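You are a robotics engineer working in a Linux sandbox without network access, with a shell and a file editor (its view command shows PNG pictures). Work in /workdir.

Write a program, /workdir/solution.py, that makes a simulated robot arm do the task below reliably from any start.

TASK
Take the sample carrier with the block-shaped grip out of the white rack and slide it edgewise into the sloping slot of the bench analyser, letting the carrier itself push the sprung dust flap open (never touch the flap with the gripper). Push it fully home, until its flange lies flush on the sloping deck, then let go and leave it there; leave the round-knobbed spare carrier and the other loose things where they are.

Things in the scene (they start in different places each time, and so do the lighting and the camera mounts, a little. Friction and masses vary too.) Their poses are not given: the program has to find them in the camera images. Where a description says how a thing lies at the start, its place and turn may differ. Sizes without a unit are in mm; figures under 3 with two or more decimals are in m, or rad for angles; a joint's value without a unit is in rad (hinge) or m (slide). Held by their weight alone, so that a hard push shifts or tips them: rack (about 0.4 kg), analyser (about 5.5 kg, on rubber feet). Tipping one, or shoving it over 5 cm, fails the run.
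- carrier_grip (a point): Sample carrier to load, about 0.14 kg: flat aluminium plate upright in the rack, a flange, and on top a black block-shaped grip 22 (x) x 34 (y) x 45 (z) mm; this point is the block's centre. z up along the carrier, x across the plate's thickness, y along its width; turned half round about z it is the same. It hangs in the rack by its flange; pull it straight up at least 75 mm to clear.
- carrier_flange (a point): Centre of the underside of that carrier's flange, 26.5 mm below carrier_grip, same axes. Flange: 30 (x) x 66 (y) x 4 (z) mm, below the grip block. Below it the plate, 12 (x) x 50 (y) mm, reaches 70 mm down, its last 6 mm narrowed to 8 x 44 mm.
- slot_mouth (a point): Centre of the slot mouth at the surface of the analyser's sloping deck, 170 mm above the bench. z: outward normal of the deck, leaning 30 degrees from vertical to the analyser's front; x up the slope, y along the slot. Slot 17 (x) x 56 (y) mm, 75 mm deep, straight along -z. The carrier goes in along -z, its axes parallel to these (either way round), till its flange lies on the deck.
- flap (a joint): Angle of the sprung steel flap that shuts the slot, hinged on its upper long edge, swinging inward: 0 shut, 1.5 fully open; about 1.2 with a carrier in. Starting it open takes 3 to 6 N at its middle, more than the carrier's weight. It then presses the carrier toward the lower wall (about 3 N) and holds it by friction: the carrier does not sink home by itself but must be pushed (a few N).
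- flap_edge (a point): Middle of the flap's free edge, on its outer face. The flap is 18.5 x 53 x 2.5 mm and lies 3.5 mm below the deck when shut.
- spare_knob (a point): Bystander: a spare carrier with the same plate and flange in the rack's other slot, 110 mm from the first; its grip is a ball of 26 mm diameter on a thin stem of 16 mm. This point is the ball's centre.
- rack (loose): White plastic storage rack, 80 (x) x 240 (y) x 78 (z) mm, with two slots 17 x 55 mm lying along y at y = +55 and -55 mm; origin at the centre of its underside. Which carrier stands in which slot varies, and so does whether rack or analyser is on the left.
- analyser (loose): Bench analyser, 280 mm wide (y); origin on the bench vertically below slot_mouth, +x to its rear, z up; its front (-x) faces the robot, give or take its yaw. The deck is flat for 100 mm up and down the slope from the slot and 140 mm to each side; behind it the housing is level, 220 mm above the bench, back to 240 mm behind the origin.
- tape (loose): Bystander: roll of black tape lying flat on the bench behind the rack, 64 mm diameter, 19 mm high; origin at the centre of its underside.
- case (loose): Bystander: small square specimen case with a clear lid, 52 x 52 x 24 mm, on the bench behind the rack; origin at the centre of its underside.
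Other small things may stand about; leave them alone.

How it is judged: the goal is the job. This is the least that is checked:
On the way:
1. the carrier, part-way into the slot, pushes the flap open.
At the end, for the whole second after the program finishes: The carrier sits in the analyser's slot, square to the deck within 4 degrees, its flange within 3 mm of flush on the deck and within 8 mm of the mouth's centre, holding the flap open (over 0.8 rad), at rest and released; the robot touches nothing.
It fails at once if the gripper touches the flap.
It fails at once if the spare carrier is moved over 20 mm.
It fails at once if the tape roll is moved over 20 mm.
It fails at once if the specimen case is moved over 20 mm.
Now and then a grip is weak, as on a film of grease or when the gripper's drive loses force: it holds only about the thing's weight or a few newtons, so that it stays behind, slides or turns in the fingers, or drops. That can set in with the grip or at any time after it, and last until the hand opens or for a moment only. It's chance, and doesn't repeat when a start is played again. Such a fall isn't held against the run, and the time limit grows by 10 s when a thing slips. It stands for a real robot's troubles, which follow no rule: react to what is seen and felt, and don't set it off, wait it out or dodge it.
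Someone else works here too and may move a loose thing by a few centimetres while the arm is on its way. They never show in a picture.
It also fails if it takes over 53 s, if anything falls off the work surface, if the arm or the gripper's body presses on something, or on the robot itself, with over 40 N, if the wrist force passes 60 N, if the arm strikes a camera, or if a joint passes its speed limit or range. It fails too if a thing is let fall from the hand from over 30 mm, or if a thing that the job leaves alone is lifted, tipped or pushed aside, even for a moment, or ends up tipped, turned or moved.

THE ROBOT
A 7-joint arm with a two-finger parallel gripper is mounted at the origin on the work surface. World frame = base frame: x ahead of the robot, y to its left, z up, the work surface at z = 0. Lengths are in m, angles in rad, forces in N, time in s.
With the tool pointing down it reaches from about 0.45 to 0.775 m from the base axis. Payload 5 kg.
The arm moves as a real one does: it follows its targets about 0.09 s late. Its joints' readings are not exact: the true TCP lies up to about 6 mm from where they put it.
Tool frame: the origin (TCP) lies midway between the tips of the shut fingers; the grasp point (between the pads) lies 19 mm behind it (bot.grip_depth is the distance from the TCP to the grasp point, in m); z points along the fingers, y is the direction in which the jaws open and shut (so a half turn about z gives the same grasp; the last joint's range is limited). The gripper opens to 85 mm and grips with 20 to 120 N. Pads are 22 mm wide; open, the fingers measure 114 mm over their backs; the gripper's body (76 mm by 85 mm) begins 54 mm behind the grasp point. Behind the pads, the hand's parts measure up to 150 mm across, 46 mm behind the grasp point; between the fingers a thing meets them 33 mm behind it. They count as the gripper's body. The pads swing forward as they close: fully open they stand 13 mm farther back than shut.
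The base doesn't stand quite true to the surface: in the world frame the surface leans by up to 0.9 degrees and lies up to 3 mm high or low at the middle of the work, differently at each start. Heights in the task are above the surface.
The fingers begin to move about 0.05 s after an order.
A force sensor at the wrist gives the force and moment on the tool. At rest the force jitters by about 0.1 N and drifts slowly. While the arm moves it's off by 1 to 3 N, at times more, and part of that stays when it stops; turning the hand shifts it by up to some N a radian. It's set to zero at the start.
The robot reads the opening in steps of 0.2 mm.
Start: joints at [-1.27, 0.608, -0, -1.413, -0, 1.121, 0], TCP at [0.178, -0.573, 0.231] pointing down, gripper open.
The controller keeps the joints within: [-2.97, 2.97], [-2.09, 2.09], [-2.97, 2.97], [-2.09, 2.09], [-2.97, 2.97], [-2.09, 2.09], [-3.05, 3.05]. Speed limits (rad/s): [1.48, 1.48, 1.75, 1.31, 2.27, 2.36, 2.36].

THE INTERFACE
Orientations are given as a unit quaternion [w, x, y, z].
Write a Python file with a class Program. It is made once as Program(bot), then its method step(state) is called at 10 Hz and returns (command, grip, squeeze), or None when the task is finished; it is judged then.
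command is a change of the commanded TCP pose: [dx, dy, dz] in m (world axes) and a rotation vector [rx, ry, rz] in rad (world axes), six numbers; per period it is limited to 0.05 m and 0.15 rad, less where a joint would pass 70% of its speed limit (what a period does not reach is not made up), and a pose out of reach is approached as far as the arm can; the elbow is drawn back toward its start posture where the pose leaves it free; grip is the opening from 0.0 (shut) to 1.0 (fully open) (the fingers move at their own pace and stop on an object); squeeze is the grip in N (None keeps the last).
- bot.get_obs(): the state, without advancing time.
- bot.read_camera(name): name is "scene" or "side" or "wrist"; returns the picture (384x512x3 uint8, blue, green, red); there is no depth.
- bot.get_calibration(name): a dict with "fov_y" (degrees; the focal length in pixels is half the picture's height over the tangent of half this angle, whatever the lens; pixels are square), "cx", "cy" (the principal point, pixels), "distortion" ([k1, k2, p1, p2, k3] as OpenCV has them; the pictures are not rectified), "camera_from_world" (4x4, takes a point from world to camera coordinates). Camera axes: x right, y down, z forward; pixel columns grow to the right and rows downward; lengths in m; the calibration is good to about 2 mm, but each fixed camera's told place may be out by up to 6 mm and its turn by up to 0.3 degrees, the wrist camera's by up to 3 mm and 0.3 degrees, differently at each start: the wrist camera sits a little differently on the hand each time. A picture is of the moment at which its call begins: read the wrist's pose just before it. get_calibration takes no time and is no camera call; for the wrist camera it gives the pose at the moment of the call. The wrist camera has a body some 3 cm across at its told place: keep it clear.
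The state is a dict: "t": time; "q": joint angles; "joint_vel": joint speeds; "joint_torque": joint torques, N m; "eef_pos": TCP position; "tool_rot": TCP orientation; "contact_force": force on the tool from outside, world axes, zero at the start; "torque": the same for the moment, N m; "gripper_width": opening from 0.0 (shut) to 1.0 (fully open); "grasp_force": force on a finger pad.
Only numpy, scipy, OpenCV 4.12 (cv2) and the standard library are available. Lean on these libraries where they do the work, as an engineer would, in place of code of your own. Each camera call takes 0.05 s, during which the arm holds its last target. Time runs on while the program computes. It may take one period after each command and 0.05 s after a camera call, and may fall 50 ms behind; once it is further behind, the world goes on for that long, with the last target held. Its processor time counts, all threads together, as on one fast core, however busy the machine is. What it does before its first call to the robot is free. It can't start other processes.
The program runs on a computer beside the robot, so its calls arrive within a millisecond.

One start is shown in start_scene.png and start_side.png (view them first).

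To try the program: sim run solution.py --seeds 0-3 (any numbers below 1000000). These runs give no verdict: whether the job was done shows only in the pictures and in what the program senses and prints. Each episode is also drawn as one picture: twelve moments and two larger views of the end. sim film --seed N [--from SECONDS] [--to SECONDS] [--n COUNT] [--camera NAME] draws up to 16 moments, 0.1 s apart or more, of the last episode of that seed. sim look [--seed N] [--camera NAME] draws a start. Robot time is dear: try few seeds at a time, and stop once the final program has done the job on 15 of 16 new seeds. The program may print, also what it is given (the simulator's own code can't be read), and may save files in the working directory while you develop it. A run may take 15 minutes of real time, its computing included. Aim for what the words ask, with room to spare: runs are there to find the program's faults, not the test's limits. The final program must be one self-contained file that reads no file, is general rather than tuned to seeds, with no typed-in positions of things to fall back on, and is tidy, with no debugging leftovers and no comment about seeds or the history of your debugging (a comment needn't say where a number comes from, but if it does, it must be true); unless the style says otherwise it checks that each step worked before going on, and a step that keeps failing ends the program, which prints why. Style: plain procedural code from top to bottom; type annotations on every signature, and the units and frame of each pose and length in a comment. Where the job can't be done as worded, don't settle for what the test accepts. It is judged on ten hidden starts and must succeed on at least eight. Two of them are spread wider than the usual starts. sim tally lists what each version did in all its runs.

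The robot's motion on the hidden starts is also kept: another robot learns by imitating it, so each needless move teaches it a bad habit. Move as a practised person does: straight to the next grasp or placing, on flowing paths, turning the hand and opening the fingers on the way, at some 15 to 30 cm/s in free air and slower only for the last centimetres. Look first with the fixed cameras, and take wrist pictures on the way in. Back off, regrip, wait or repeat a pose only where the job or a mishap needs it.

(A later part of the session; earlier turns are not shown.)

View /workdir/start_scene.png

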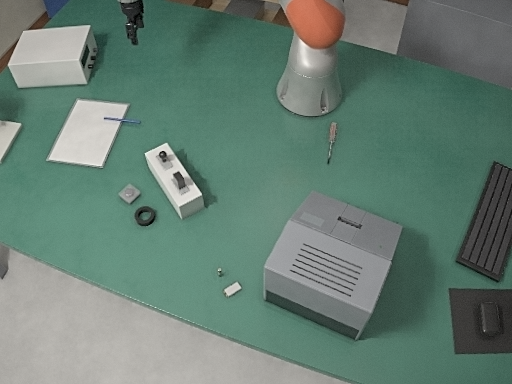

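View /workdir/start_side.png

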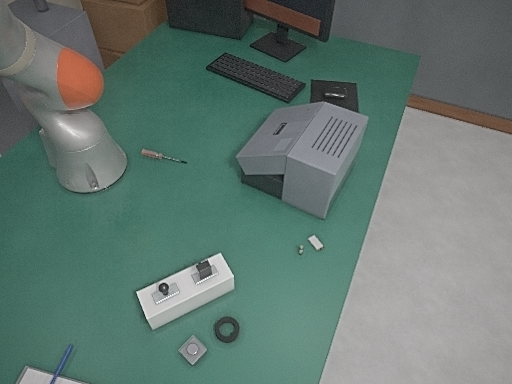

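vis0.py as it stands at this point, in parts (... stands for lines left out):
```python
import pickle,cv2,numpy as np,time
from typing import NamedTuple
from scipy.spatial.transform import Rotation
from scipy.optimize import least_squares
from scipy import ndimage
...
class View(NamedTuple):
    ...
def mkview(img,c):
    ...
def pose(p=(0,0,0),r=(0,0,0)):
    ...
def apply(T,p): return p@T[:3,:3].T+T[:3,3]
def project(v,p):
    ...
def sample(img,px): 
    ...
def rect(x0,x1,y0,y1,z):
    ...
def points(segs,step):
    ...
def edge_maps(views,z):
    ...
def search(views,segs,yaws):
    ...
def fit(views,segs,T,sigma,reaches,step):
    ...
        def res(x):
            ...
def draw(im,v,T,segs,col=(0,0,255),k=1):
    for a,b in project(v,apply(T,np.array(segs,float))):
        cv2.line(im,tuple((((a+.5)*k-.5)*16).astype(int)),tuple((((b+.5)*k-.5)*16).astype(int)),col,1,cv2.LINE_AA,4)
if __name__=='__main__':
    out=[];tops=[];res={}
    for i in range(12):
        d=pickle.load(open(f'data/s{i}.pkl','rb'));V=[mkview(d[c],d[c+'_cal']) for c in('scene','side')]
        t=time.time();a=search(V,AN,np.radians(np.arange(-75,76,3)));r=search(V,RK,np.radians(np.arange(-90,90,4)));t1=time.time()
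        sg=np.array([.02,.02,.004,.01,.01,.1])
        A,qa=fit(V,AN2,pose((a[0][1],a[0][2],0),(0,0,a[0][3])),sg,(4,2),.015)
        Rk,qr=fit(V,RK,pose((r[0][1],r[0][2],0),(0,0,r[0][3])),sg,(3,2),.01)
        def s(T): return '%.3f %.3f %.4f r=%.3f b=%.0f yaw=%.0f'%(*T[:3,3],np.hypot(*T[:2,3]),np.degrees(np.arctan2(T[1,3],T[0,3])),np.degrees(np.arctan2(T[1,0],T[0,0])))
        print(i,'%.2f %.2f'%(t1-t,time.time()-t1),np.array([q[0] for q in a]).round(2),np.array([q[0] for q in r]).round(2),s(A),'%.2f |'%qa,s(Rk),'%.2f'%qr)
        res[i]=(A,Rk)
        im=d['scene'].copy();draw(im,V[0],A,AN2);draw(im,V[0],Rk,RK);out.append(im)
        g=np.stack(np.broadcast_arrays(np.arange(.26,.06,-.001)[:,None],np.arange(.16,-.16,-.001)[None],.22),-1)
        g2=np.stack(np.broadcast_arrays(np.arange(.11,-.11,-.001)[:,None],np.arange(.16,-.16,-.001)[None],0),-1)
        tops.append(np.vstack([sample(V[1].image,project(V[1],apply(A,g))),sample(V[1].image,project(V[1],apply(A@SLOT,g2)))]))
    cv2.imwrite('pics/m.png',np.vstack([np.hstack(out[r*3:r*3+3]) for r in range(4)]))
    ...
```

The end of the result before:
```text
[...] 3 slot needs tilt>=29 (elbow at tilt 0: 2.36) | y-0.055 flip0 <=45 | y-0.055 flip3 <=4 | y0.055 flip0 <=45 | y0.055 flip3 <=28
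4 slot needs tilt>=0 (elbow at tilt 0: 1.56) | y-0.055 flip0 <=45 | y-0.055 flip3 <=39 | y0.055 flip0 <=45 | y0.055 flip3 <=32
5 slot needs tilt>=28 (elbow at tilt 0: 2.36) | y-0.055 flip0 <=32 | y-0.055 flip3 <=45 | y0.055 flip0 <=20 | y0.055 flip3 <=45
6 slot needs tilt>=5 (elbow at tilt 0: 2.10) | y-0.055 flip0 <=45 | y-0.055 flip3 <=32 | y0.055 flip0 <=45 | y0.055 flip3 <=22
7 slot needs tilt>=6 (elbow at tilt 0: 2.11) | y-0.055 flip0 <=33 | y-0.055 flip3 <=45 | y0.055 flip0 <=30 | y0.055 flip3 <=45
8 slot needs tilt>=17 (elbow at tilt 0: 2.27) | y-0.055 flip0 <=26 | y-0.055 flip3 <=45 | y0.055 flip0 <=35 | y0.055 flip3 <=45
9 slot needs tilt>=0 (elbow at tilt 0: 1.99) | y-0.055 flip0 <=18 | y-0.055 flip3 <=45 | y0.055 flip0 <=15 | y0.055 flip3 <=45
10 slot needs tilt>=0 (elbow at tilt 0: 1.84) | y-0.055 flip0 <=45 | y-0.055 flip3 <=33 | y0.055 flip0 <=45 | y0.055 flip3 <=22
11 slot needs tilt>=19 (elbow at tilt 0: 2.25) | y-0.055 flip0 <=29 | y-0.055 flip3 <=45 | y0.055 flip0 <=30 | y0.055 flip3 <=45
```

```bash
cd /workdir; cat > rec.py <<'E'

# ---------------- development recorder
import pickle as _pk, time as _tm, os as _os, traceback as _tb
_Inner = Program
class _Bot:
    def __init__(s,b,log): s.b=b; s.log=log; s.grip_depth=b.grip_depth
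    def get_obs(s): return s.b.get_obs()
    def get_calibration(s,n): return s.b.get_calibration(n)
    def read_camera(s,n):
        o=s.b.get_obs(); c=s.b.get_calibration(n); im=s.b.read_camera(n); s.log['pics'].append((n,o,c,im)); return im
class Program:
    def __init__(s,bot):
        s.log={'pics':[],'steps':[],'notes':NOTES}; s.p=_Inner(_Bot(bot,s.log))
    def step(s,st):
        t=_tm.process_time()
        try: r=s.p.step(st)
        except Exception: print(_tb.format_exc()); r=None
        s.log['steps'].append((st,r,_tm.process_time()-t))
        if r is None or st['t']>72:
            for n in('wrist','scene','side'): _Bot(s.p.bot.b,s.log).read_camera(n) if hasattr(s.p,'bot') else None
            name='data/run_%d.pkl'%_tm.time_ns(); _pk.dump(s.log,open(name,'wb')); print('LOG',name); return None
        return r
E
cat > go.sh <<'E'
#!/bin/bash
# go.sh file seeds
(echo "NOTES=[]"; cat $1 rec.py) > dev.py
sim run dev.py --seeds $2 > out.txt 2>&1
awk '/^seed/{s=$2; sub(":","",s)} /LOG data/{system("mv " $2 " data/r" s ".pkl")}' out.txt
grep -v "LOG data" out.txt
E
chmod +x go.sh
sed '/^if __name__/,$d' vis0.py > d1.py
cat >> d1.py <<'E'
FLIP=pose(r=(np.pi,0,0))
def tcp(s):
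    T=np.eye(4);T[:3,:3]=Rotation.from_quat(s['tool_rot'],scalar_first=True).as_matrix();T[:3,3]=s['eef_pos'];return T
def to_c(T):
    b=np.arctan2(T[1,3],T[0,3]);e=Rotation.from_matrix((pose(r=(0,0,-b))@T@FLIP)[:3,:3]).as_euler('ZYX')
    return np.array([np.hypot(*T[:2,3]),b,T[2,3],*e])
def from_c(c):
    T=pose((c[0],0,c[2]));T[:3,:3]=Rotation.from_euler('ZYX',c[3:]).as_matrix();return pose(r=(0,0,c[1]))@T@FLIP
class Program:
    def __init__(s,bot): s.bot=bot; s.g=s.run()
    def step(s,st):
        s.st=st; return next(s.g,None)
    def look(s,n):
        c=s.bot.get_calibration(n);return mkview(s.bot.read_camera(n),c)
    def tick(s):
        s.tr=s.tr[1:]+[s.lead.copy()];T=from_c(np.mean(s.tr,0))
        cmd=np.r_[T[:3,3]-s.T[:3,3],Rotation.from_matrix(T[:3,:3]@s.T[:3,:3].T).as_rotvec()];s.T=T
        yield cmd,s.grip,s.sq
    def glide(s,T,v,pics=0):
        g=to_c(T);k=0
        while True:
            d=g-s.lead;n=max(np.linalg.norm(d[:3]*(1,s.lead[0],1))/v,abs(d[3])/1.,np.abs(d[4:]).max()/.5)*10
            s.lead=s.lead+d/max(n,1);k+=1
            if pics and k%pics==0: s.look('wrist')
            yield from s.tick()
            if n<=1:return
    def wait(s,n):
        for _ in range(n): yield from s.tick()
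    def run(s):
        s.T=tcp(s.st);s.lead=to_c(s.T);s.tr=[s.lead]*4;s.grip=.75;s.sq=100
        V=[s.look('scene'),s.look('side')]
        a=search(V,AN,np.radians(np.arange(-75,76,3)));r=search(V,RK,np.radians(np.arange(-90,90,4)))
        sg=np.array([.02,.02,.001,.003,.003,.1])
        A,qa=fit(V,AN2,pose((a[0][1],a[0][2],0),(0,0,a[0][3])),sg,(4,2),.015)
        Rk,qr=fit(V,RK,pose((r[0][1],r[0][2],0),(0,0,r[0][3])),sg,(3,2),.01)
        g=np.stack(np.meshgrid(np.linspace(-.009,.009,3),np.linspace(-.015,.015,5),np.linspace(.085,.125,6)),-1).reshape(1,-1,3)
        y=min((-.055,.055),key=lambda y:sum(sample(v.image,project(v,apply(Rk,g+(0,y,0))))[...,1].mean() for v in V))
        H=pose((0,0,.0325),(0,np.radians(25),0))@FLIP@pose((0,0,.0187))
        C=Rk@pose((0,y,.078))
        up=pose((0,0,.07))@s.T
        yield from s.glide(up,.25)
        pre=C@H@pose((0,0,-.09));hi=pre.copy();hi[2,3]=.3
        yield from s.glide(hi,.28,5)
        yield from s.glide(pre,.2,2)
        yield from s.wait(5)
        v=s.look('wrist')
        R2,q=fit([v],RK,Rk,np.array([.02,.02,.01,.01,.01,.1]),(12,6,3,2),.006)
        print(q,Rk[:3,3],R2[:3,3],Rotation.from_matrix(R2[:3,:3]).as_rotvec())
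        if q<.6:return
        C=R2@pose((0,y,.078));NOTES.append((A,R2,C,H))
        yield from s.glide(C@H,.1,3)
        yield from s.wait(5);s.look('wrist')
        s.grip=0
        yield from s.wait(8);s.look('wrist')
        yield from s.glide(C@pose((0,0,.1))@H,.12,4)
        yield from s.glide(C@pose((0,0,.23))@H,.2,4)
        S=A@SLOT
        yield from s.glide(S@pose((0,0,.18))@H,.25,4)
        yield from s.glide(S@pose((0,0,.12))@H,.1,2)
        yield from s.wait(5);s.look('wrist')
        yield from s.glide(S@pose((0,0,.085))@H,.05,3)
        yield from s.wait(6);s.look('wrist')
E
./go.sh d1.py 0-1; ls pics
```

```text
seed 0: ran (14.95 s, 0.1 s of it while the program computed)
  peaks (forces smoothed over 0.04 s; joint_speed as a share of its limit): {'wrist_N': 9.67, 'joint_speed': 0.47}
  printed:
    0.9339622641509434 [ 0.6082 -0.1481  0.012 ] [ 0.6099 -0.1547  0.0078] [0.0144 0.0166 0.3669]
seed 1: ran (16.74 s, 0.09 s of it while the program computed)
  peaks (forces smoothed over 0.04 s; joint_speed as a share of its limit): {'wrist_N': 8.71, 'joint_speed': 0.38}
  printed:
    0.9339622641509434 [ 0.4789  0.3362 -0.0051] [0.4805 0.3345 0.0061] [-0.0068  0.0318  0.1577]
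seed 0 drawn, picture: /workdir/pics/film_14_0.png
seed 1 drawn, picture: /workdir/pics/film_14_1.png
2 run
film_14_0.png
film_14_1.png
look_1.png
look_2.png
look_3.png
look_4.png
look_5.png
m.png
m_scene.png
m_side.png
z.png
```

View /workdir/pics/film_14_1.png

```bash
cd /workdir; cat > show.py <<'E'
import pickle,sys,cv2,numpy as np
L=pickle.load(open(f'data/r{sys.argv[1]}.pkl','rb'))
P=[p for p in L['pics'] if p[0]=='wrist']
a=float(sys.argv[2]) if len(sys.argv)>2 else 0; b=float(sys.argv[3]) if len(sys.argv)>3 else 99
P=[p for p in P if a<=p[1]['t']<=b]
if len(P)>20:P=[P[int(i)] for i in np.linspace(0,len(P)-1,20)]
I=[cv2.putText(p[3].copy(),'%.2f'%p[1]['t'],(5,20),0,.7,(0,255,255),2) for p in P]
while len(I)%4:I.append(I[0]*0)
cv2.imwrite('pics/m.png',np.vstack([np.hstack(I[i:i+4]) for i in range(0,len(I),4)]))
E
python3 show.py 1 4
cat > dyn.py <<'E'
from vis0 import *
import sys
L=pickle.load(open(f'data/r{sys.argv[1]}.pkl','rb'))
p=L['steps'][0][0]['eef_pos'].copy()
for s,r,c in L['steps']:
    if r is None:break
    print('%.2f'%s['t'],((p-s['eef_pos'])*1e3).round(1),(r[0][:3]*1e3).round(1),s['contact_force'].round(1),s['torque'].round(2),'%.1f %.0f'%(s['gripper_width']*85,s['grasp_force']),s['q'].round(2));p=p+r[0][:3]
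E
python3 dyn.py 1
```

View /workdir/pics/m.png

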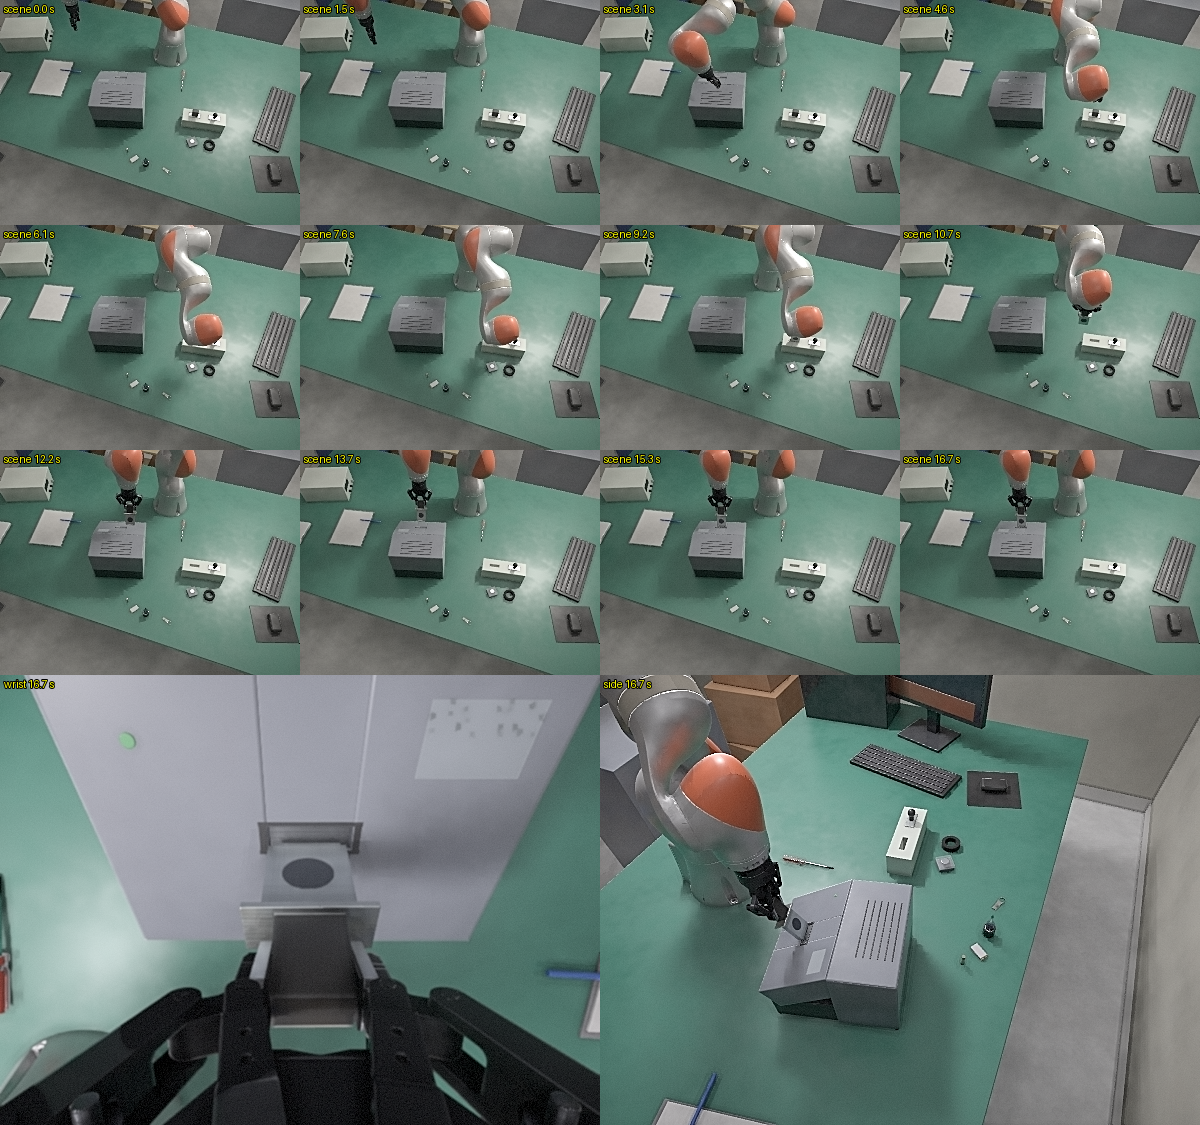

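```text
0.00 [0. 0. 0.] [0.  0.  6.3] [0. 0. 0.] [ 0.01 -0.02  0.  ] 85.1 0 [-1.27  0.61  0.   -1.41  0.    1.12 -0.  ]
0.29 [ 0.  -0.1  4.3] [ 0.   0.  12.5] [ 0.2  0.2 -1. ] [-0.  0. -0.] 79.6 0 [-1.27  0.61  0.   -1.41  0.    1.13  0.  ]
0.39 [ 0.  -0.1  9.1] [ 0.   0.  17.5] [-0.3  0.1 -0.7] [ 0.   -0.01 -0.01] 65.9 0 [-1.27  0.6   0.   -1.4   0.    1.14 -0.  ]
0.49 [ 0.  -0.  13.1] [ 6.7  2.1 17.5] [-0.1  0.2 -0.6] [0.02 0.   0.  ] 63.7 0 [-1.27  0.58  0.   -1.39  0.    1.17  0.  ]
0.59 [ 4.6  1.6 13.5] [13.3  4.5 11.2] [-1.1  0.  -0.2] [-0.02  0.06  0.01] 63.7 0 [-1.27  0.57  0.   -1.37 -0.    1.21  0.  ]
0.69 [9.7 3.5 9.1] [19.7  7.3  5. ] [-1.1 -0.1 -0.1] [-0.03  0.06  0.01] 63.7 0 [-1.26  0.56  0.01 -1.34 -0.    1.25  0.01]
0.79 [14.6  5.7  4.3] [25.8 10.8 -0. ] [-1.1 -0.1  0.8] [-0.04  0.05 -0.01] 63.7 0 [-1.23  0.56  0.01 -1.32 -0.01  1.28  0.01]
0.89 [19.3  8.3  0.3] [25.3 12.  -0. ] [-0.9 -0.7  0.7] [-0.06  0.05  0.02] 63.7 0 [-1.2   0.56  0.02 -1.3  -0.01  1.3   0.02]
1.04 [17.8  8.6 -0. ] [24.7 13.2 -0. ] [-3.  -1.6  0.9] [-0.13  0.15  0.01] 63.7 0 [-1.16  0.57  0.04 -1.29 -0.02  1.32  0.04]
1.14 [18.9 10.2 -0. ] [24.1 14.3 -0. ] [-1.2 -0.1 -1.1] [-0.06 -0.03 -0.01] 63.7 0 [-1.13  0.58  0.05 -1.27 -0.03  1.34  0.05]
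1.24 [18.5 11.1 -0. ] [23.4 15.4 -0. ] [ 0.1 -0.1 -0.4] [-0.07 -0.05  0.02] 63.7 0 [-1.09  0.59  0.06 -1.26 -0.03  1.35  0.06]
1.34 [17.9 12.  -0. ] [22.6 16.5 -0. ] [ 0.8 -0.1  0.6] [-0.09 -0.04 -0.01] 63.7 0 [-1.05  0.6   0.07 -1.25 -0.04  1.37  0.08]
1.44 [17.3 12.8 -0. ] [21.8 17.5 -0. ] [ 1.9  0.4 -0.9] [-0.09 -0.07  0.01] 63.7 0 [-1.01  0.61  0.09 -1.23 -0.04  1.39  0.09]
1.59 [15.4 12.5 -0. ] [21.  18.5 -0. ] [-2.9 -0.5 -0.8] [-0.19  0.08  0.01] 63.7 0 [-0.97  0.62  0.1  -1.22 -0.05  1.41  0.1 ]
1.69 [16.1 14.3 -0. ] [20.1 19.5 -0. ] [-0.1 -0.3 -0.3] [-0.12 -0.07  0.02] 63.7 0 [-0.93  0.63  0.11 -1.2  -0.05  1.42  0.11]
1.79 [15.4 15.1 -0. ] [19.2 20.4 -0. ] [-0.9  1.   0.3] [-0.11 -0.09 -0.01] 63.7 0 [-0.89  0.64  0.12 -1.19 -0.06  1.44  0.12]
1.89 [14.7 15.8 -0. ] [18.2 21.3 -0. ] [ 0.1 -0.1  0.8] [-0.11 -0.1   0.01] 63.7 0 [-0.85  0.65  0.13 -1.18 -0.06  1.46  0.13]
1.99 [13.9 16.4 -0. ] [17.2 22.1 -0. ] [ 0.1  0.4 -0.1] [-0.13 -0.12  0.  ] 63.7 0 [-0.81  0.66  0.13 -1.16 -0.06  1.48  0.14]
2.14 [12.1 15.7 -0. ] [16.1 22.9 -0. ] [-1.7 -0.6 -0.4] [-0.27 -0.03  0.03] 63.7 0 [-0.76  0.67  0.14 -1.15 -0.06  1.49  0.16]
2.24 [12.3 17.7 -0. ] [15.1 23.6 -0. ] [ 1.7  0.8 -0.6] [-0.13 -0.14  0.  ] 63.7 0 [-0.72  0.68  0.15 -1.13 -0.07  1.51  0.17]
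2.34 [11.5 18.2 -0. ] [13.9 24.3 -0. ] [0.4 0.9 0.1] [-0.14 -0.17  0.02] 63.7 0 [-0.68  0.69  0.16 -1.12 -0.07  1.53  0.18]
2.44 [10.6 18.7 -0. ] [12.8 24.9 -0. ] [-0.  -0.1 -0.1] [-0.13 -0.17  0.02] 63.7 0 [-0.64  0.7   0.17 -1.1  -0.07  1.54  0.19]
2.54 [ 9.7 19.2 -0. ] [11.6 25.5 -0. ] [ 0.4  0.8 -0. ] [-0.14 -0.21  0.01] 63.7 0 [-0.6   0.71  0.17 -1.09 -0.07  1.56  0.2 ]
2.69 [ 8.1 18.1 -0. ] [10.4 26.  -0. ] [-0.9 -2.7  0.4] [-0.28 -0.14  0.04] 63.7 0 [-0.55  0.72  0.18 -1.07 -0.07  1.58  0.21]
2.79 [ 7.9 20.  -0. ] [ 9.2 26.4 -0. ] [0.3 0.2 0.8] [-0.17 -0.23  0.  ] 63.7 0 [-0.51  0.73  0.18 -1.06 -0.07  1.6   0.21]
2.89 [ 6.9 20.4 -0. ] [ 7.9 26.8 -0. ] [0.1 0.8 0.1] [-0.13 -0.25  0.01] 63.7 0 [-0.47  0.74  0.19 -1.05 -0.07  1.61  0.22]
2.99 [ 6.  20.7 -0. ] [ 6.7 27.2 -0. ] [-0.1  0.1 -0.5] [-0.14 -0.26 -0.01] 63.7 0 [-0.42  0.75  0.2  -1.03 -0.07  1.63  0.23]
3.09 [ 5.  20.9 -0. ] [ 5.4 27.5 -0. ] [ 0.4  0.6 -1.6] [-0.14 -0.3  -0.01] 63.7 0 [-0.38  0.76  0.2  -1.02 -0.07  1.64  0.24]
3.24 [ 3.7 19.5 -0. ] [ 4.1 27.7 -0. ] [-0.3 -2.  -1.2] [-0.26 -0.26  0.06] 63.7 0 [-0.33  0.77  0.21 -1.   -0.07  1.66  0.25]
3.34 [ 3.  21.3 -0. ] [ 2.8 27.9 -0. ] [-0.1  0.1 -1. ] [-0.15 -0.33  0.03] 63.7 0 [-0.29  0.78  0.21 -0.99 -0.07  1.68  0.26]
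3.44 [ 2.  21.4 -0. ] [ 1.5 28.  -0. ] [ 0.9 -0.1  1.1] [-0.11 -0.33  0.02] 63.7 0 [-0.25  0.79  0.21 -0.97 -0.07  1.69  0.27]
3.54 [ 1.  21.5 -0. ] [ 0.2 28.  -0. ] [-0.7  0.2 -1.3] [-0.11 -0.35  0.  ] 63.7 0 [-0.2   0.8   0.22 -0.96 -0.07  1.71  0.28]
3.64 [ 0.  21.5 -0. ] [-1.1 28.  -0. ] [ 1.6  0.3 -1.7] [-0.08 -0.38  0.01] 63.7 0 [-0.16  0.81  0.22 -0.94 -0.07  1.73  0.29]
3.79 [-0.9 19.8 -0. ] [-2.4 27.9 -0. ] [ 1.2 -2.4 -0.1] [-0.22 -0.4   0.07] 63.7 0 [-0.11  0.82  0.23 -0.93 -0.06  1.74  0.29]
3.89 [-2.  21.5 -0. ] [-3.7 27.7 -0. ] [ 0.2  0.1 -0.3] [-0.08 -0.42  0.02] 63.7 0 [-0.07  0.83  0.23 -0.92 -0.06  1.76  0.3 ]
3.99 [-3.  21.3 -0. ] [-5.  27.5 -0. ] [-0.4  0.8 -0.6] [-0.07 -0.41 -0.02] 63.7 0 [-0.03  0.84  0.23 -0.9  -0.06  1.77  0.31]
4.09 [-4.  21.2 -0. ] [-6.3 27.3 -0. ] [ 0.9  0.6 -0.7] [-0.04 -0.42  0.  ] 63.7 0 [ 0.02  0.85  0.24 -0.89 -0.06  1.79  0.32]
4.19 [-5.  20.9 -0. ] [-7.6 27.  -0. ] [ 0.2  0.1 -0.5] [-0.02 -0.44  0.01] 63.7 0 [ 0.06  0.86  0.24 -0.87 -0.05  1.81  0.33]
4.34 [-5.5 19.  -0. ] [-8.8 26.6 -0. ] [ 1.5 -2.6  0.1] [-0.16 -0.49  0.06] 63.7 0 [ 0.11  0.87  0.24 -0.86 -0.05  1.82  0.34]
4.44 [-6.9 20.4 -0. ] [-10.   26.1  -0. ] [0.7 0.2 0.4] [ 0.   -0.49  0.01] 63.7 0 [ 0.15  0.88  0.24 -0.84 -0.05  1.84  0.34]
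4.54 [-7.9 20.1 -0. ] [-11.  25.  -0.] [1.5 0.9 0.4] [ 0.03 -0.48  0.01] 63.7 0 [ 0.2   0.89  0.25 -0.83 -0.04  1.85  0.35]
4.64 [-8.6 19.2 -0. ] [-8.9 18.2 -5. ] [1.8 0.7 0. ] [ 0.06 -0.49  0.01] 63.7 0 [ 0.24  0.9   0.25 -0.81 -0.04  1.87  0.36]
4.74 [-7.1 14.4 -3.4] [ -6.1  11.8 -10. ] [1.2 2.  0.4] [ 0.09 -0.47 -0.02] 63.7 0 [ 0.28  0.91  0.25 -0.8  -0.03  1.88  0.37]
4.89 [-4.5  8.3 -7. ] [ -3.    5.5 -15. ] [ 1.1 -0.2  0.8] [ 0.01 -0.5   0.03] 63.7 0 [ 0.31  0.92  0.25 -0.8  -0.03  1.87  0.37]
4.99 [ -2.7   4.6 -11.1] [  0.   0. -20.] [-0.3  1.5  1. ] [ 0.14 -0.47 -0.  ] 63.7 0 [ 0.33  0.93  0.25 -0.82 -0.03  1.86  0.37]
5.14 [ -0.2  -0.1 -14. ] [  0.   0. -20.] [0.9 1.  2.6] [ 0.08 -0.46  0.01] 63.7 0 [ 0.34  0.94  0.24 -0.84 -0.02  1.82  0.37]
5.24 [ -0.2  -0.1 -15.3] [  0.   0. -20.] [ 0.4  1.7 -1. ] [ 0.09 -0.49 -0.  ] 63.7 0 [ 0.34  0.96  0.23 -0.86 -0.02  1.79  0.36]
5.39 [ -0.1  -0.1 -14.1] [  0.    0.  -17.9] [0.  0.8 1.2] [ 0.08 -0.48 -0.  ] 63.7 0 [ 0.34  0.97  0.22 -0.88 -0.02  1.75  0.35]
5.49 [ -0.1  -0.1 -13.9] [  0.    0.  -12.9] [ 0.8  1.  -0.7] [ 0.09 -0.51  0.03] 63.7 0 [ 0.35  0.99  0.21 -0.9  -0.02  1.72  0.35]
5.59 [  0.   -0.  -10.3] [ 0.   0.  -7.9] [ 0.4  1.6 -1.3] [ 0.11 -0.52  0.01] 63.7 0 [ 0.35  1.    0.2  -0.91 -0.02  1.69  0.34]
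5.69 [ 0.   0.  -6.5] [ 0.   0.  -2.9] [ 0.3  0.7 -1.2] [ 0.11 -0.53  0.01] 63.7 0 [ 0.35  1.02  0.2  -0.92 -0.01  1.67  0.34]
5.79 [ 0.1  0.  -2.6] [0. 0. 0.] [ 0.3  0.8 -1.3] [ 0.1  -0.52  0.01] 63.7 0 [ 0.35  1.02  0.19 -0.93 -0.01  1.66  0.33]
5.89 [ 0.1  0.  -0.2] [0. 0. 0.] [ 0.   1.1 -1.1] [ 0.08 -0.51  0.02] 63.7 0 [ 0.36  1.02  0.18 -0.93 -0.    1.65  0.33]
5.99 [0. 0. 0.] [-1.3 -0.2 -2.1] [-0.3  1.1 -0.4] [ 0.11 -0.53  0.02] 63.7 0 [ 0.36  1.02  0.18 -0.93 -0.    1.65  0.33]
6.14 [-0.9 -0.2 -1.5] [-2.6 -0.4 -4.3] [ 0.2  1.2 -0. ] [ 0.09 -0.5   0.  ] 63.7 0 [ 0.36  1.02  0.17 -0.93  0.    1.65  0.33]
6.24 [-1.9 -0.3 -3.1] [-3.8 -0.7 -6.4] [0.5 1.3 0.4] [ 0.11 -0.52  0.02] 63.7 0 [ 0.36  1.02  0.17 -0.94  0.01  1.64  0.33]
6.39 [-2.7 -0.5 -4.5] [-5.1 -0.9 -8.6] [0.5 1.4 0.7] [ 0.11 -0.51  0.02] 63.7 0 [ 0.36  1.02  0.16 -0.96  0.01  1.62  0.32]
6.49 [-3.9 -0.7 -6.3] [-5.1 -0.9 -8.6] [ 1.   0.6 -0.4] [ 0.08 -0.51 -0.01] 63.7 0 [ 0.37  1.01  0.16 -0.98  0.01  1.6   0.32]
6.59 [-4.  -0.7 -6.5] [-5.1 -0.9 -8.6] [ 0.4  0.8 -0.4] [ 0.1  -0.51  0.  ] 63.7 0 [ 0.37  1.01  0.16 -1.01  0.02  1.58  0.32]
6.74 [-3.6 -0.7 -6. ] [-5.1 -1.  -8.6] [1.  0.5 1. ] [ 0.08 -0.51 -0.  ] 63.7 0 [ 0.37  1.01  0.15 -1.04  0.02  1.55  0.32]
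6.84 [-3.9 -0.8 -6.5] [-5.  -1.  -8.5] [ 0.3  1.5 -1.3] [ 0.1  -0.49  0.01] 63.7 0 [ 0.37  1.01  0.15 -1.07  0.02  1.52  0.32]
6.94 [-3.9 -0.8 -6.5] [-3.8 -0.8 -6.4] [0.4 1.5 0. ] [ 0.09 -0.51  0.02] 63.7 0 [ 0.38  1.    0.14 -1.1   0.02  1.5   0.32]
7.04 [-3.  -0.6 -5.1] [-2.5 -0.5 -4.2] [ 0.5  1.1 -0.9] [ 0.08 -0.5   0.01] 63.7 0 [ 0.38  1.    0.14 -1.12  0.02  1.47  0.32]
7.14 [-2.  -0.4 -3.5] [-1.2 -0.3 -2.1] [ 0.1  1.3 -0.4] [ 0.11 -0.5   0.02] 63.7 0 [ 0.38  1.    0.14 -1.14  0.03  1.45  0.32]
7.24 [-1.  -0.2 -1.8] [0. 0. 0.] [ 0.2  0.7 -1. ] [ 0.1  -0.49 -0.01] 63.7 0 [ 0.38  1.    0.13 -1.15  0.03  1.44  0.31]
7.34 [-0.1 -0.  -0.2] [0. 0. 0.] [ 0.   1.1 -0.5] [ 0.08 -0.49  0.01] 63.7 0 [ 0.39  1.    0.13 -1.15  0.03  1.44  0.31]
7.44 [ 0.  0. -0.] [0. 0. 0.] [0.  0.7 0. ] [ 0.11 -0.5   0.02] 63.7 0 [ 0.39  1.    0.13 -1.15  0.03  1.44  0.31]
7.59 [-0.  0. -0.] [0. 0. 0.] [ 0.1  0.8 -0.2] [ 0.11 -0.49 -0.01] 57.9 0 [ 0.39  1.    0.12 -1.15  0.04  1.44  0.31]
7.69 [0. 0. 0.] [0. 0. 0.] [ 0.1  0.8 -0.3] [ 0.1  -0.49  0.  ] 43.3 0 [ 0.39  1.    0.12 -1.15  0.04  1.44  0.31]
7.79 [-0.1 -0.  -0.3] [0. 0. 0.] [1.5 0.1 6.8] [ 0.08 -0.1   0.05] 32.4 100 [ 0.39  1.    0.12 -1.15  0.04  1.44  0.31]
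7.89 [-0.1 -0.  -0.3] [0. 0. 0.] [1.5 0.4 6.9] [ 0.11 -0.04  0.03] 32.4 99 [ 0.39  1.    0.12 -1.15  0.04  1.44  0.31]
7.99 [-0.1 -0.  -0.3] [0. 0. 0.] [1.6 0.7 7.1] [ 0.13 -0.04  0.02] 32.4 99 [ 0.39  1.    0.11 -1.15  0.04  1.44  0.31]
8.09 [-0.1 -0.  -0.3] [0. 0. 0.] [1.4 0.5 7.2] [ 0.12 -0.04  0.03] 32.4 99 [ 0.4   1.    0.11 -1.15  0.05  1.44  0.3 ]
8.19 [-0.1 -0.  -0.3] [0. 0. 0.] [1.3 0.9 6.9] [ 0.1  -0.03  0.01] 32.4 99 [ 0.4   1.    0.11 -1.15  0.05  1.44  0.3 ]
8.29 [-0.1 -0.  -0.3] [0.1 0.  3. ] [1.4 0.8 7. ] [ 0.13 -0.04  0.02] 32.4 99 [ 0.4   1.    0.11 -1.15  0.05  1.44  0.3 ]
8.44 [0.1 0.  2. ] [0.2 0.1 6. ] [-0.   1.1 -2.6] [ 0.12 -0.66  0.03] 32.4 99 [ 0.4   1.    0.11 -1.15  0.05  1.44  0.3 ]
8.54 [0.2 0.1 4.4] [0.3 0.1 9. ] [ 0.1  1.2 -2.8] [ 0.13 -0.64  0.02] 32.4 99 [ 0.4   1.    0.1  -1.15  0.05  1.44  0.3 ]
8.64 [0.3 0.1 6.7] [ 0.4  0.1 12. ] [-0.1  0.9 -2.6] [ 0.13 -0.67  0.01] 32.4 99 [ 0.4   0.99  0.1  -1.15  0.05  1.46  0.3 ]
8.79 [0.3 0.1 8.5] [ 0.4  0.1 12. ] [ 0.5  1.  -3.6] [ 0.13 -0.67  0.02] 32.4 99 [ 0.4   0.97  0.1  -1.15  0.06  1.47  0.3 ]
8.89 [0.3 0.1 9.3] [ 0.4  0.1 12. ] [ 0.1  0.4 -2.5] [ 0.13 -0.63  0.01] 32.4 99 [ 0.4   0.96  0.1  -1.14  0.06  1.49  0.3 ]
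8.99 [0.3 0.1 9.3] [ 0.4  0.1 12. ] [ 0.4  0.9 -2.3] [ 0.12 -0.64  0.03] 32.4 99 [ 0.4   0.94  0.1  -1.14  0.06  1.51  0.31]
9.09 [0.2 0.1 9.3] [ 0.4  0.1 12. ] [ 0.2  0.7 -2.4] [ 0.14 -0.64  0.02] 32.4 99 [ 0.4   0.93  0.1  -1.13  0.06  1.53  0.31]
9.24 [0.3 0.1 8.5] [ 0.3  0.1 10. ] [ 0.5  1.2 -3.3] [ 0.13 -0.68  0.01] 32.4 99 [ 0.4   0.92  0.1  -1.12  0.06  1.55  0.31]
9.34 [0.2 0.1 7.9] [ 0.4  0.1 12. ] [ 0.1  0.5 -1.7] [ 0.12 -0.65 -0.01] 32.4 99 [ 0.4   0.9   0.1  -1.12  0.06  1.57  0.31]
9.44 [0.3 0.1 9.1] [ 0.4  0.1 14. ] [ 0.1  1.  -1.8] [ 0.11 -0.65  0.01] 32.4 99 [ 0.4   0.89  0.1  -1.11  0.07  1.59  0.31]
9.54 [ 0.3  0.1 10.7] [ 0.5  0.1 16. ] [ 0.4  1.4 -2.3] [ 0.13 -0.63  0.01] 32.4 99 [ 0.41  0.88  0.09 -1.1   0.07  1.61  0.31]
9.64 [ 0.3  0.1 12.2] [ 0.6  0.2 20. ] [ 0.3  0.6 -2.7] [ 0.13 -0.63  0.01] 32.4 99 [ 0.41  0.87  0.09 -1.08  0.07  1.64  0.32]
9.79 [ 0.5  0.1 14.1] [ 0.6  0.2 20. ] [ 0.2  0.1 -3.7] [ 0.12 -0.69 -0.  ] 32.4 99 [ 0.41  0.85  0.09 -1.06  0.07  1.68  0.32]
9.89 [ 0.4  0.1 15.4] [ 0.6  0.2 20. ] [ 0.7  0.7 -2.1] [ 0.14 -0.65  0.01] 32.4 99 [ 0.41  0.84  0.09 -1.04  0.07  1.71  0.32]
9.99 [ 0.4  0.1 15.4] [ 0.5  0.2 17.5] [ 0.3  1.2 -2.7] [ 0.12 -0.63  0.02] 32.4 99 [ 0.41  0.82  0.09 -1.02  0.08  1.75  0.33]
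10.09 [ 0.3  0.1 13.7] [ 1.8 -5.9 12.5] [ 1.1  1.1 -1.8] [ 0.12 -0.62  0.01] 32.4 99 [ 0.41  0.81  0.09 -0.99  0.08  1.79  0.33]
10.19 [ 1.2 -4.1 10.1] [  3.  -12.1   7.5] [ 0.4  2.8 -0.6] [ 0.19 -0.6  -0.02] 32.4 99 [ 0.41  0.8   0.09 -0.96  0.08  1.82  0.33]
10.29 [ 2.1 -8.9  6.3] [  3.6 -18.4   2.5] [ 1.5  1.5 -1.1] [ 0.19 -0.61 -0.  ] 32.4 99 [ 0.4   0.78  0.09 -0.96  0.07  1.84  0.32]
10.39 [  2.6 -13.7   2.5] [  3.7 -24.6  -0. ] [ 0.6  1.9 -1.3] [ 0.18 -0.6  -0.02] 32.4 99 [ 0.38  0.76  0.08 -0.97  0.07  1.84  0.3 ]
10.54 [  2.5 -17.3   0.2] [  2.6 -24.7  -0. ] [-0.   3.4 -3. ] [ 0.32 -0.55 -0.07] 32.4 99 [ 0.36  0.73  0.08 -1.01  0.05  1.81  0.26]
10.64 [  1.8 -19.    0.1] [  1.4 -24.8  -0. ] [ 0.7  0.5 -2.4] [ 0.14 -0.57  0.  ] 32.4 99 [ 0.33  0.7   0.07 -1.06  0.04  1.78  0.22]
10.74 [  0.9 -19.1   0.1] [  0.2 -24.8  -0. ] [ 0.7  1.3 -2.1] [ 0.1  -0.54  0.01] 32.4 99 [ 0.3   0.67  0.06 -1.11  0.03  1.75  0.18]
10.84 [ -0.  -19.1   0. ] [ -1.  -24.8  -0. ] [-0.2  1.7 -1.3] [ 0.13 -0.51  0.02] 32.4 99 [ 0.26  0.64  0.05 -1.16  0.01  1.71  0.13]
10.99 [ -0.9 -17.5   0.1] [ -2.3 -24.7  -0. ] [ 1.3  3.4 -1.8] [ 0.27 -0.5  -0.05] 32.4 99 [ 0.23  0.6   0.04 -1.21  0.    1.67  0.09]
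11.09 [ -1.9 -19.    0.1] [ -3.5 -24.6  -0. ] [-0.2  0.4 -1.5] [ 0.1  -0.47  0.  ] 32.4 99 [ 0.2   0.57  0.03 -1.26 -0.01  1.64  0.04]
11.19 [ -2.9 -18.9   0. ] [ -4.8 -24.4  -0. ] [ 0.1  1.3 -1.1] [ 0.08 -0.42  0.02] 32.4 99 [ 0.17  0.53  0.02 -1.31 -0.01  1.6  -0.  ]
11.29 [ -3.8 -18.7   0. ] [ -6.  -24.1  -0. ] [ 0.6  1.5 -1.6] [ 0.09 -0.39  0.03] 32.4 99 [ 0.13  0.5   0.01 -1.36 -0.02  1.56 -0.05]
11.44 [ -4.4 -17.    0. ] [ -7.3 -23.7  -0. ] [ 1.2  2.8 -2.4] [ 0.28 -0.39 -0.05] 32.4 99 [ 0.1   0.46  0.   -1.41 -0.03  1.52 -0.1 ]
11.54 [ -5.7 -18.1   0.1] [ -8.5 -23.3  -0. ] [-0.3  0.8 -1.4] [ 0.09 -0.33 -0.  ] 32.4 99 [ 0.07  0.42 -0.01 -1.45 -0.03  1.49 -0.14]
11.64 [ -6.7 -17.8   0. ] [ -9.8 -22.8  -0. ] [ 0.5  0.1 -1.5] [ 0.07 -0.3   0.01] 32.4 99 [ 0.03  0.39 -0.02 -1.5  -0.03  1.45 -0.19]
11.74 [ -7.7 -17.4  -0. ] [-11.1 -22.2  -0. ] [ 1.1  0.3 -1.2] [ 0.04 -0.25  0.02] 32.4 99 [-0.01  0.35 -0.03 -1.55 -0.04  1.41 -0.25]
11.89 [ -7.9 -15.6   0. ] [-12.3 -21.5  -0. ] [ 1.8  4.3 -0.9] [ 0.22 -0.31  0.01] 32.4 99 [-0.05  0.31 -0.05 -1.6  -0.03  1.37 -0.3 ]
11.99 [ -9.5 -16.4   0. ] [-13.5 -20.8  -0. ] [ 1.6 -0.1 -2. ] [ 0.03 -0.18  0.01] 32.4 99 [-0.08  0.28 -0.06 -1.64 -0.03  1.34 -0.36]
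12.09 [-10.5 -15.8  -0. ] [-14.7 -19.9  -0. ] [ 1.6  1.  -2.6] [ 0.03 -0.14  0.01] 32.4 99 [-0.12  0.24 -0.07 -1.69 -0.03  1.3  -0.42]
12.19 [-11.4 -15.2  -0. ] [-15.9 -19.   -0. ] [-0.1  1.6 -0.8] [ 0.01 -0.12  0.04] 32.4 99 [-0.17  0.2  -0.09 -1.73 -0.02  1.27 -0.48]
12.34 [-11.3 -13.2  -0. ] [-17. -18.  -0.] [ 3.2  2.5 -2.1] [ 0.16 -0.17  0.02] 32.4 99 [-0.21  0.16 -0.11 -1.78 -0.01  1.24 -0.56]
12.44 [-13.1 -13.6   0. ] [-17.6 -16.5  -0. ] [ 1.1  0.4 -1.4] [-0.01 -0.02  0.02] 32.4 99 [-0.25  0.13 -0.12 -1.82  0.    1.21 -0.63]
12.54 [-13.6 -12.5  -0. ] [-12.5 -11.1  -2.2] [-0.1  0.6 -1.1] [-0.02  0.03  0.01] 32.4 99 [-0.3   0.09 -0.15 -1.86  0.02  1.18 -0.7 ]
12.64 [-10.1  -8.8  -1.5] [-6.9 -6.6 -4.4] [-0.5  0.2 -0.8] [-0.07  0.14  0.01] 32.4 99 [-0.34  0.06 -0.17 -1.89  0.04  1.16 -0.77]
12.79 [-5.  -4.6 -3. ] [-0.9 -2.5 -6.6] [ 0.7  1.3 -0.8] [0.03 0.06 0.04] 32.4 99 [-0.37  0.05 -0.18 -1.92  0.05  1.14 -0.83]
12.89 [-1.2 -2.2 -4.8] [ 4.7  1.2 -8.8] [-0.1  0.3 -1.3] [-0.08  0.17  0.02] 32.4 99 [-0.39  0.04 -0.19 -1.94  0.06  1.12 -0.86]
13.04 [ 3.1  0.8 -6.1] [ 4.7  1.3 -8.7] [-0.7  0.8  0. ] [-0.06  0.15  0.  ] 32.4 99 [-0.4   0.05 -0.19 -1.95  0.07  1.09 -0.88]
13.14 [ 3.5  1.  -6.7] [ 4.7  1.3 -8.7] [ 0.1  1.6 -0.8] [-0.03  0.13  0.01] 32.4 99 [-0.4   0.07 -0.18 -1.96  0.07  1.07 -0.87]
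13.29 [ 3.3  1.  -6.1] [ 3.5  1.  -6.5] [ 0.   1.2 -0.5] [-0.04  0.13  0.03] 32.4 99 [-0.39  0.09 -0.17 -1.96  0.08  1.05 -0.87]
13.39 [ 2.8  0.8 -5.2] [ 2.3  0.7 -4.4] [ 0.   1.5 -2. ] [-0.03  0.13  0.02] 32.4 99 [-0.4   0.1  -0.16 -1.97  0.08  1.03 -0.86]
13.49 [ 2.   0.5 -3.5] [ 1.2  0.4 -2.2] [-0.1  1.  -1.8] [-0.01  0.12  0.01] 32.4 99 [-0.4   0.11 -0.16 -1.97  0.08  1.01 -0.86]
13.59 [ 1.1  0.3 -1.8] [0. 0. 0.] [ 0.3  0.5 -2. ] [-0.02  0.13  0.02] 32.4 99 [-0.4   0.12 -0.15 -1.97  0.08  1.   -0.86]
13.69 [ 0.2 -0.  -0.1] [0. 0. 0.] [ 0.5  1.1 -2. ] [-0.01  0.11  0.03] 32.4 99 [-0.39  0.13 -0.15 -1.97  0.08  1.   -0.86]
13.79 [ 0.1 -0.   0. ] [ 0.6  0.1 -1.1] [ 0.4  1.3 -2. ] [-0.02  0.13  0.02] 32.4 99 [-0.39  0.13 -0.15 -1.97  0.08  1.   -0.86]
13.94 [ 0.4  0.1 -0.7] [ 1.2  0.3 -2.2] [ 0.1  1.1 -1.8] [-0.01  0.14  0.04] 32.4 99 [-0.39  0.13 -0.15 -1.97  0.08  1.   -0.86]
14.04 [ 0.9  0.2 -1.5] [ 1.8  0.4 -3.3] [ 0.2  0.8 -1. ] [-0.03  0.13  0.04] 32.4 99 [-0.39  0.13 -0.15 -1.97  0.08  0.99 -0.85]
14.19 [ 1.2  0.3 -2.2] [ 2.3  0.6 -4.4] [ 0.5  0.8 -0.4] [-0.02  0.13  0.03] 32.4 99 [-0.39  0.14 -0.15 -1.97  0.08  0.99 -0.85]
14.29 [ 1.8  0.5 -3.2] [ 2.3  0.6 -4.4] [-0.1  1.4 -0.9] [-0.03  0.11  0.01] 32.4 99 [-0.39  0.14 -0.15 -1.98  0.09  0.98 -0.85]
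14.39 [ 1.8  0.4 -3.3] [ 2.3  0.6 -4.4] [ 0.1  0.8 -1.4] [-0.02  0.13  0.01] 32.4 99 [-0.39  0.15 -0.14 -1.98  0.09  0.97 -0.85]
14.54 [ 1.7  0.4 -3. ] [ 2.3  0.7 -4.4] [ 0.1  1.3 -1. ] [-0.03  0.14  0.04] 32.4 99 [-0.39  0.16 -0.14 -1.98  0.09  0.96 -0.85]
14.64 [ 1.8  0.5 -3.3] [ 1.8  0.5 -3.3] [ 0.   1.3 -0.9] [-0.03  0.13  0.02] 32.4 99 [-0.39  0.17 -0.14 -1.98  0.09  0.94 -0.84]
14.74 [ 1.5  0.4 -2.6] [ 1.2  0.3 -2.2] [ 0.2  0.7 -1.3] [-0.02  0.12  0.01] 32.4 99 [-0.39  0.18 -0.14 -1.98  0.09  0.93 -0.84]
14.84 [ 1.   0.2 -1.7] [ 0.6  0.2 -1.1] [ 0.3  1.3 -1.4] [-0.02  0.13  0.02] 32.4 99 [-0.39  0.19 -0.13 -1.98  0.09  0.93 -0.84]
14.94 [ 0.6  0.1 -0.9] [0. 0. 0.] [-0.3  1.1 -1.7] [-0.01  0.13  0.  ] 32.4 99 [-0.39  0.19 -0.13 -1.98  0.09  0.92 -0.84]
15.04 [ 0.1 -0.  -0. ] [0. 0. 0.] [ 0.3  0.8 -1.7] [-0.05  0.13  0.01] 32.4 99 [-0.39  0.19 -0.13 -1.98  0.09  0.92 -0.84]
15.14 [0.1 0.  0. ] [0. 0. 0.] [ 0.1  0.6 -1.5] [-0.02  0.11  0.02] 32.4 99 [-0.39  0.19 -0.13 -1.98  0.09  0.92 -0.84]
```

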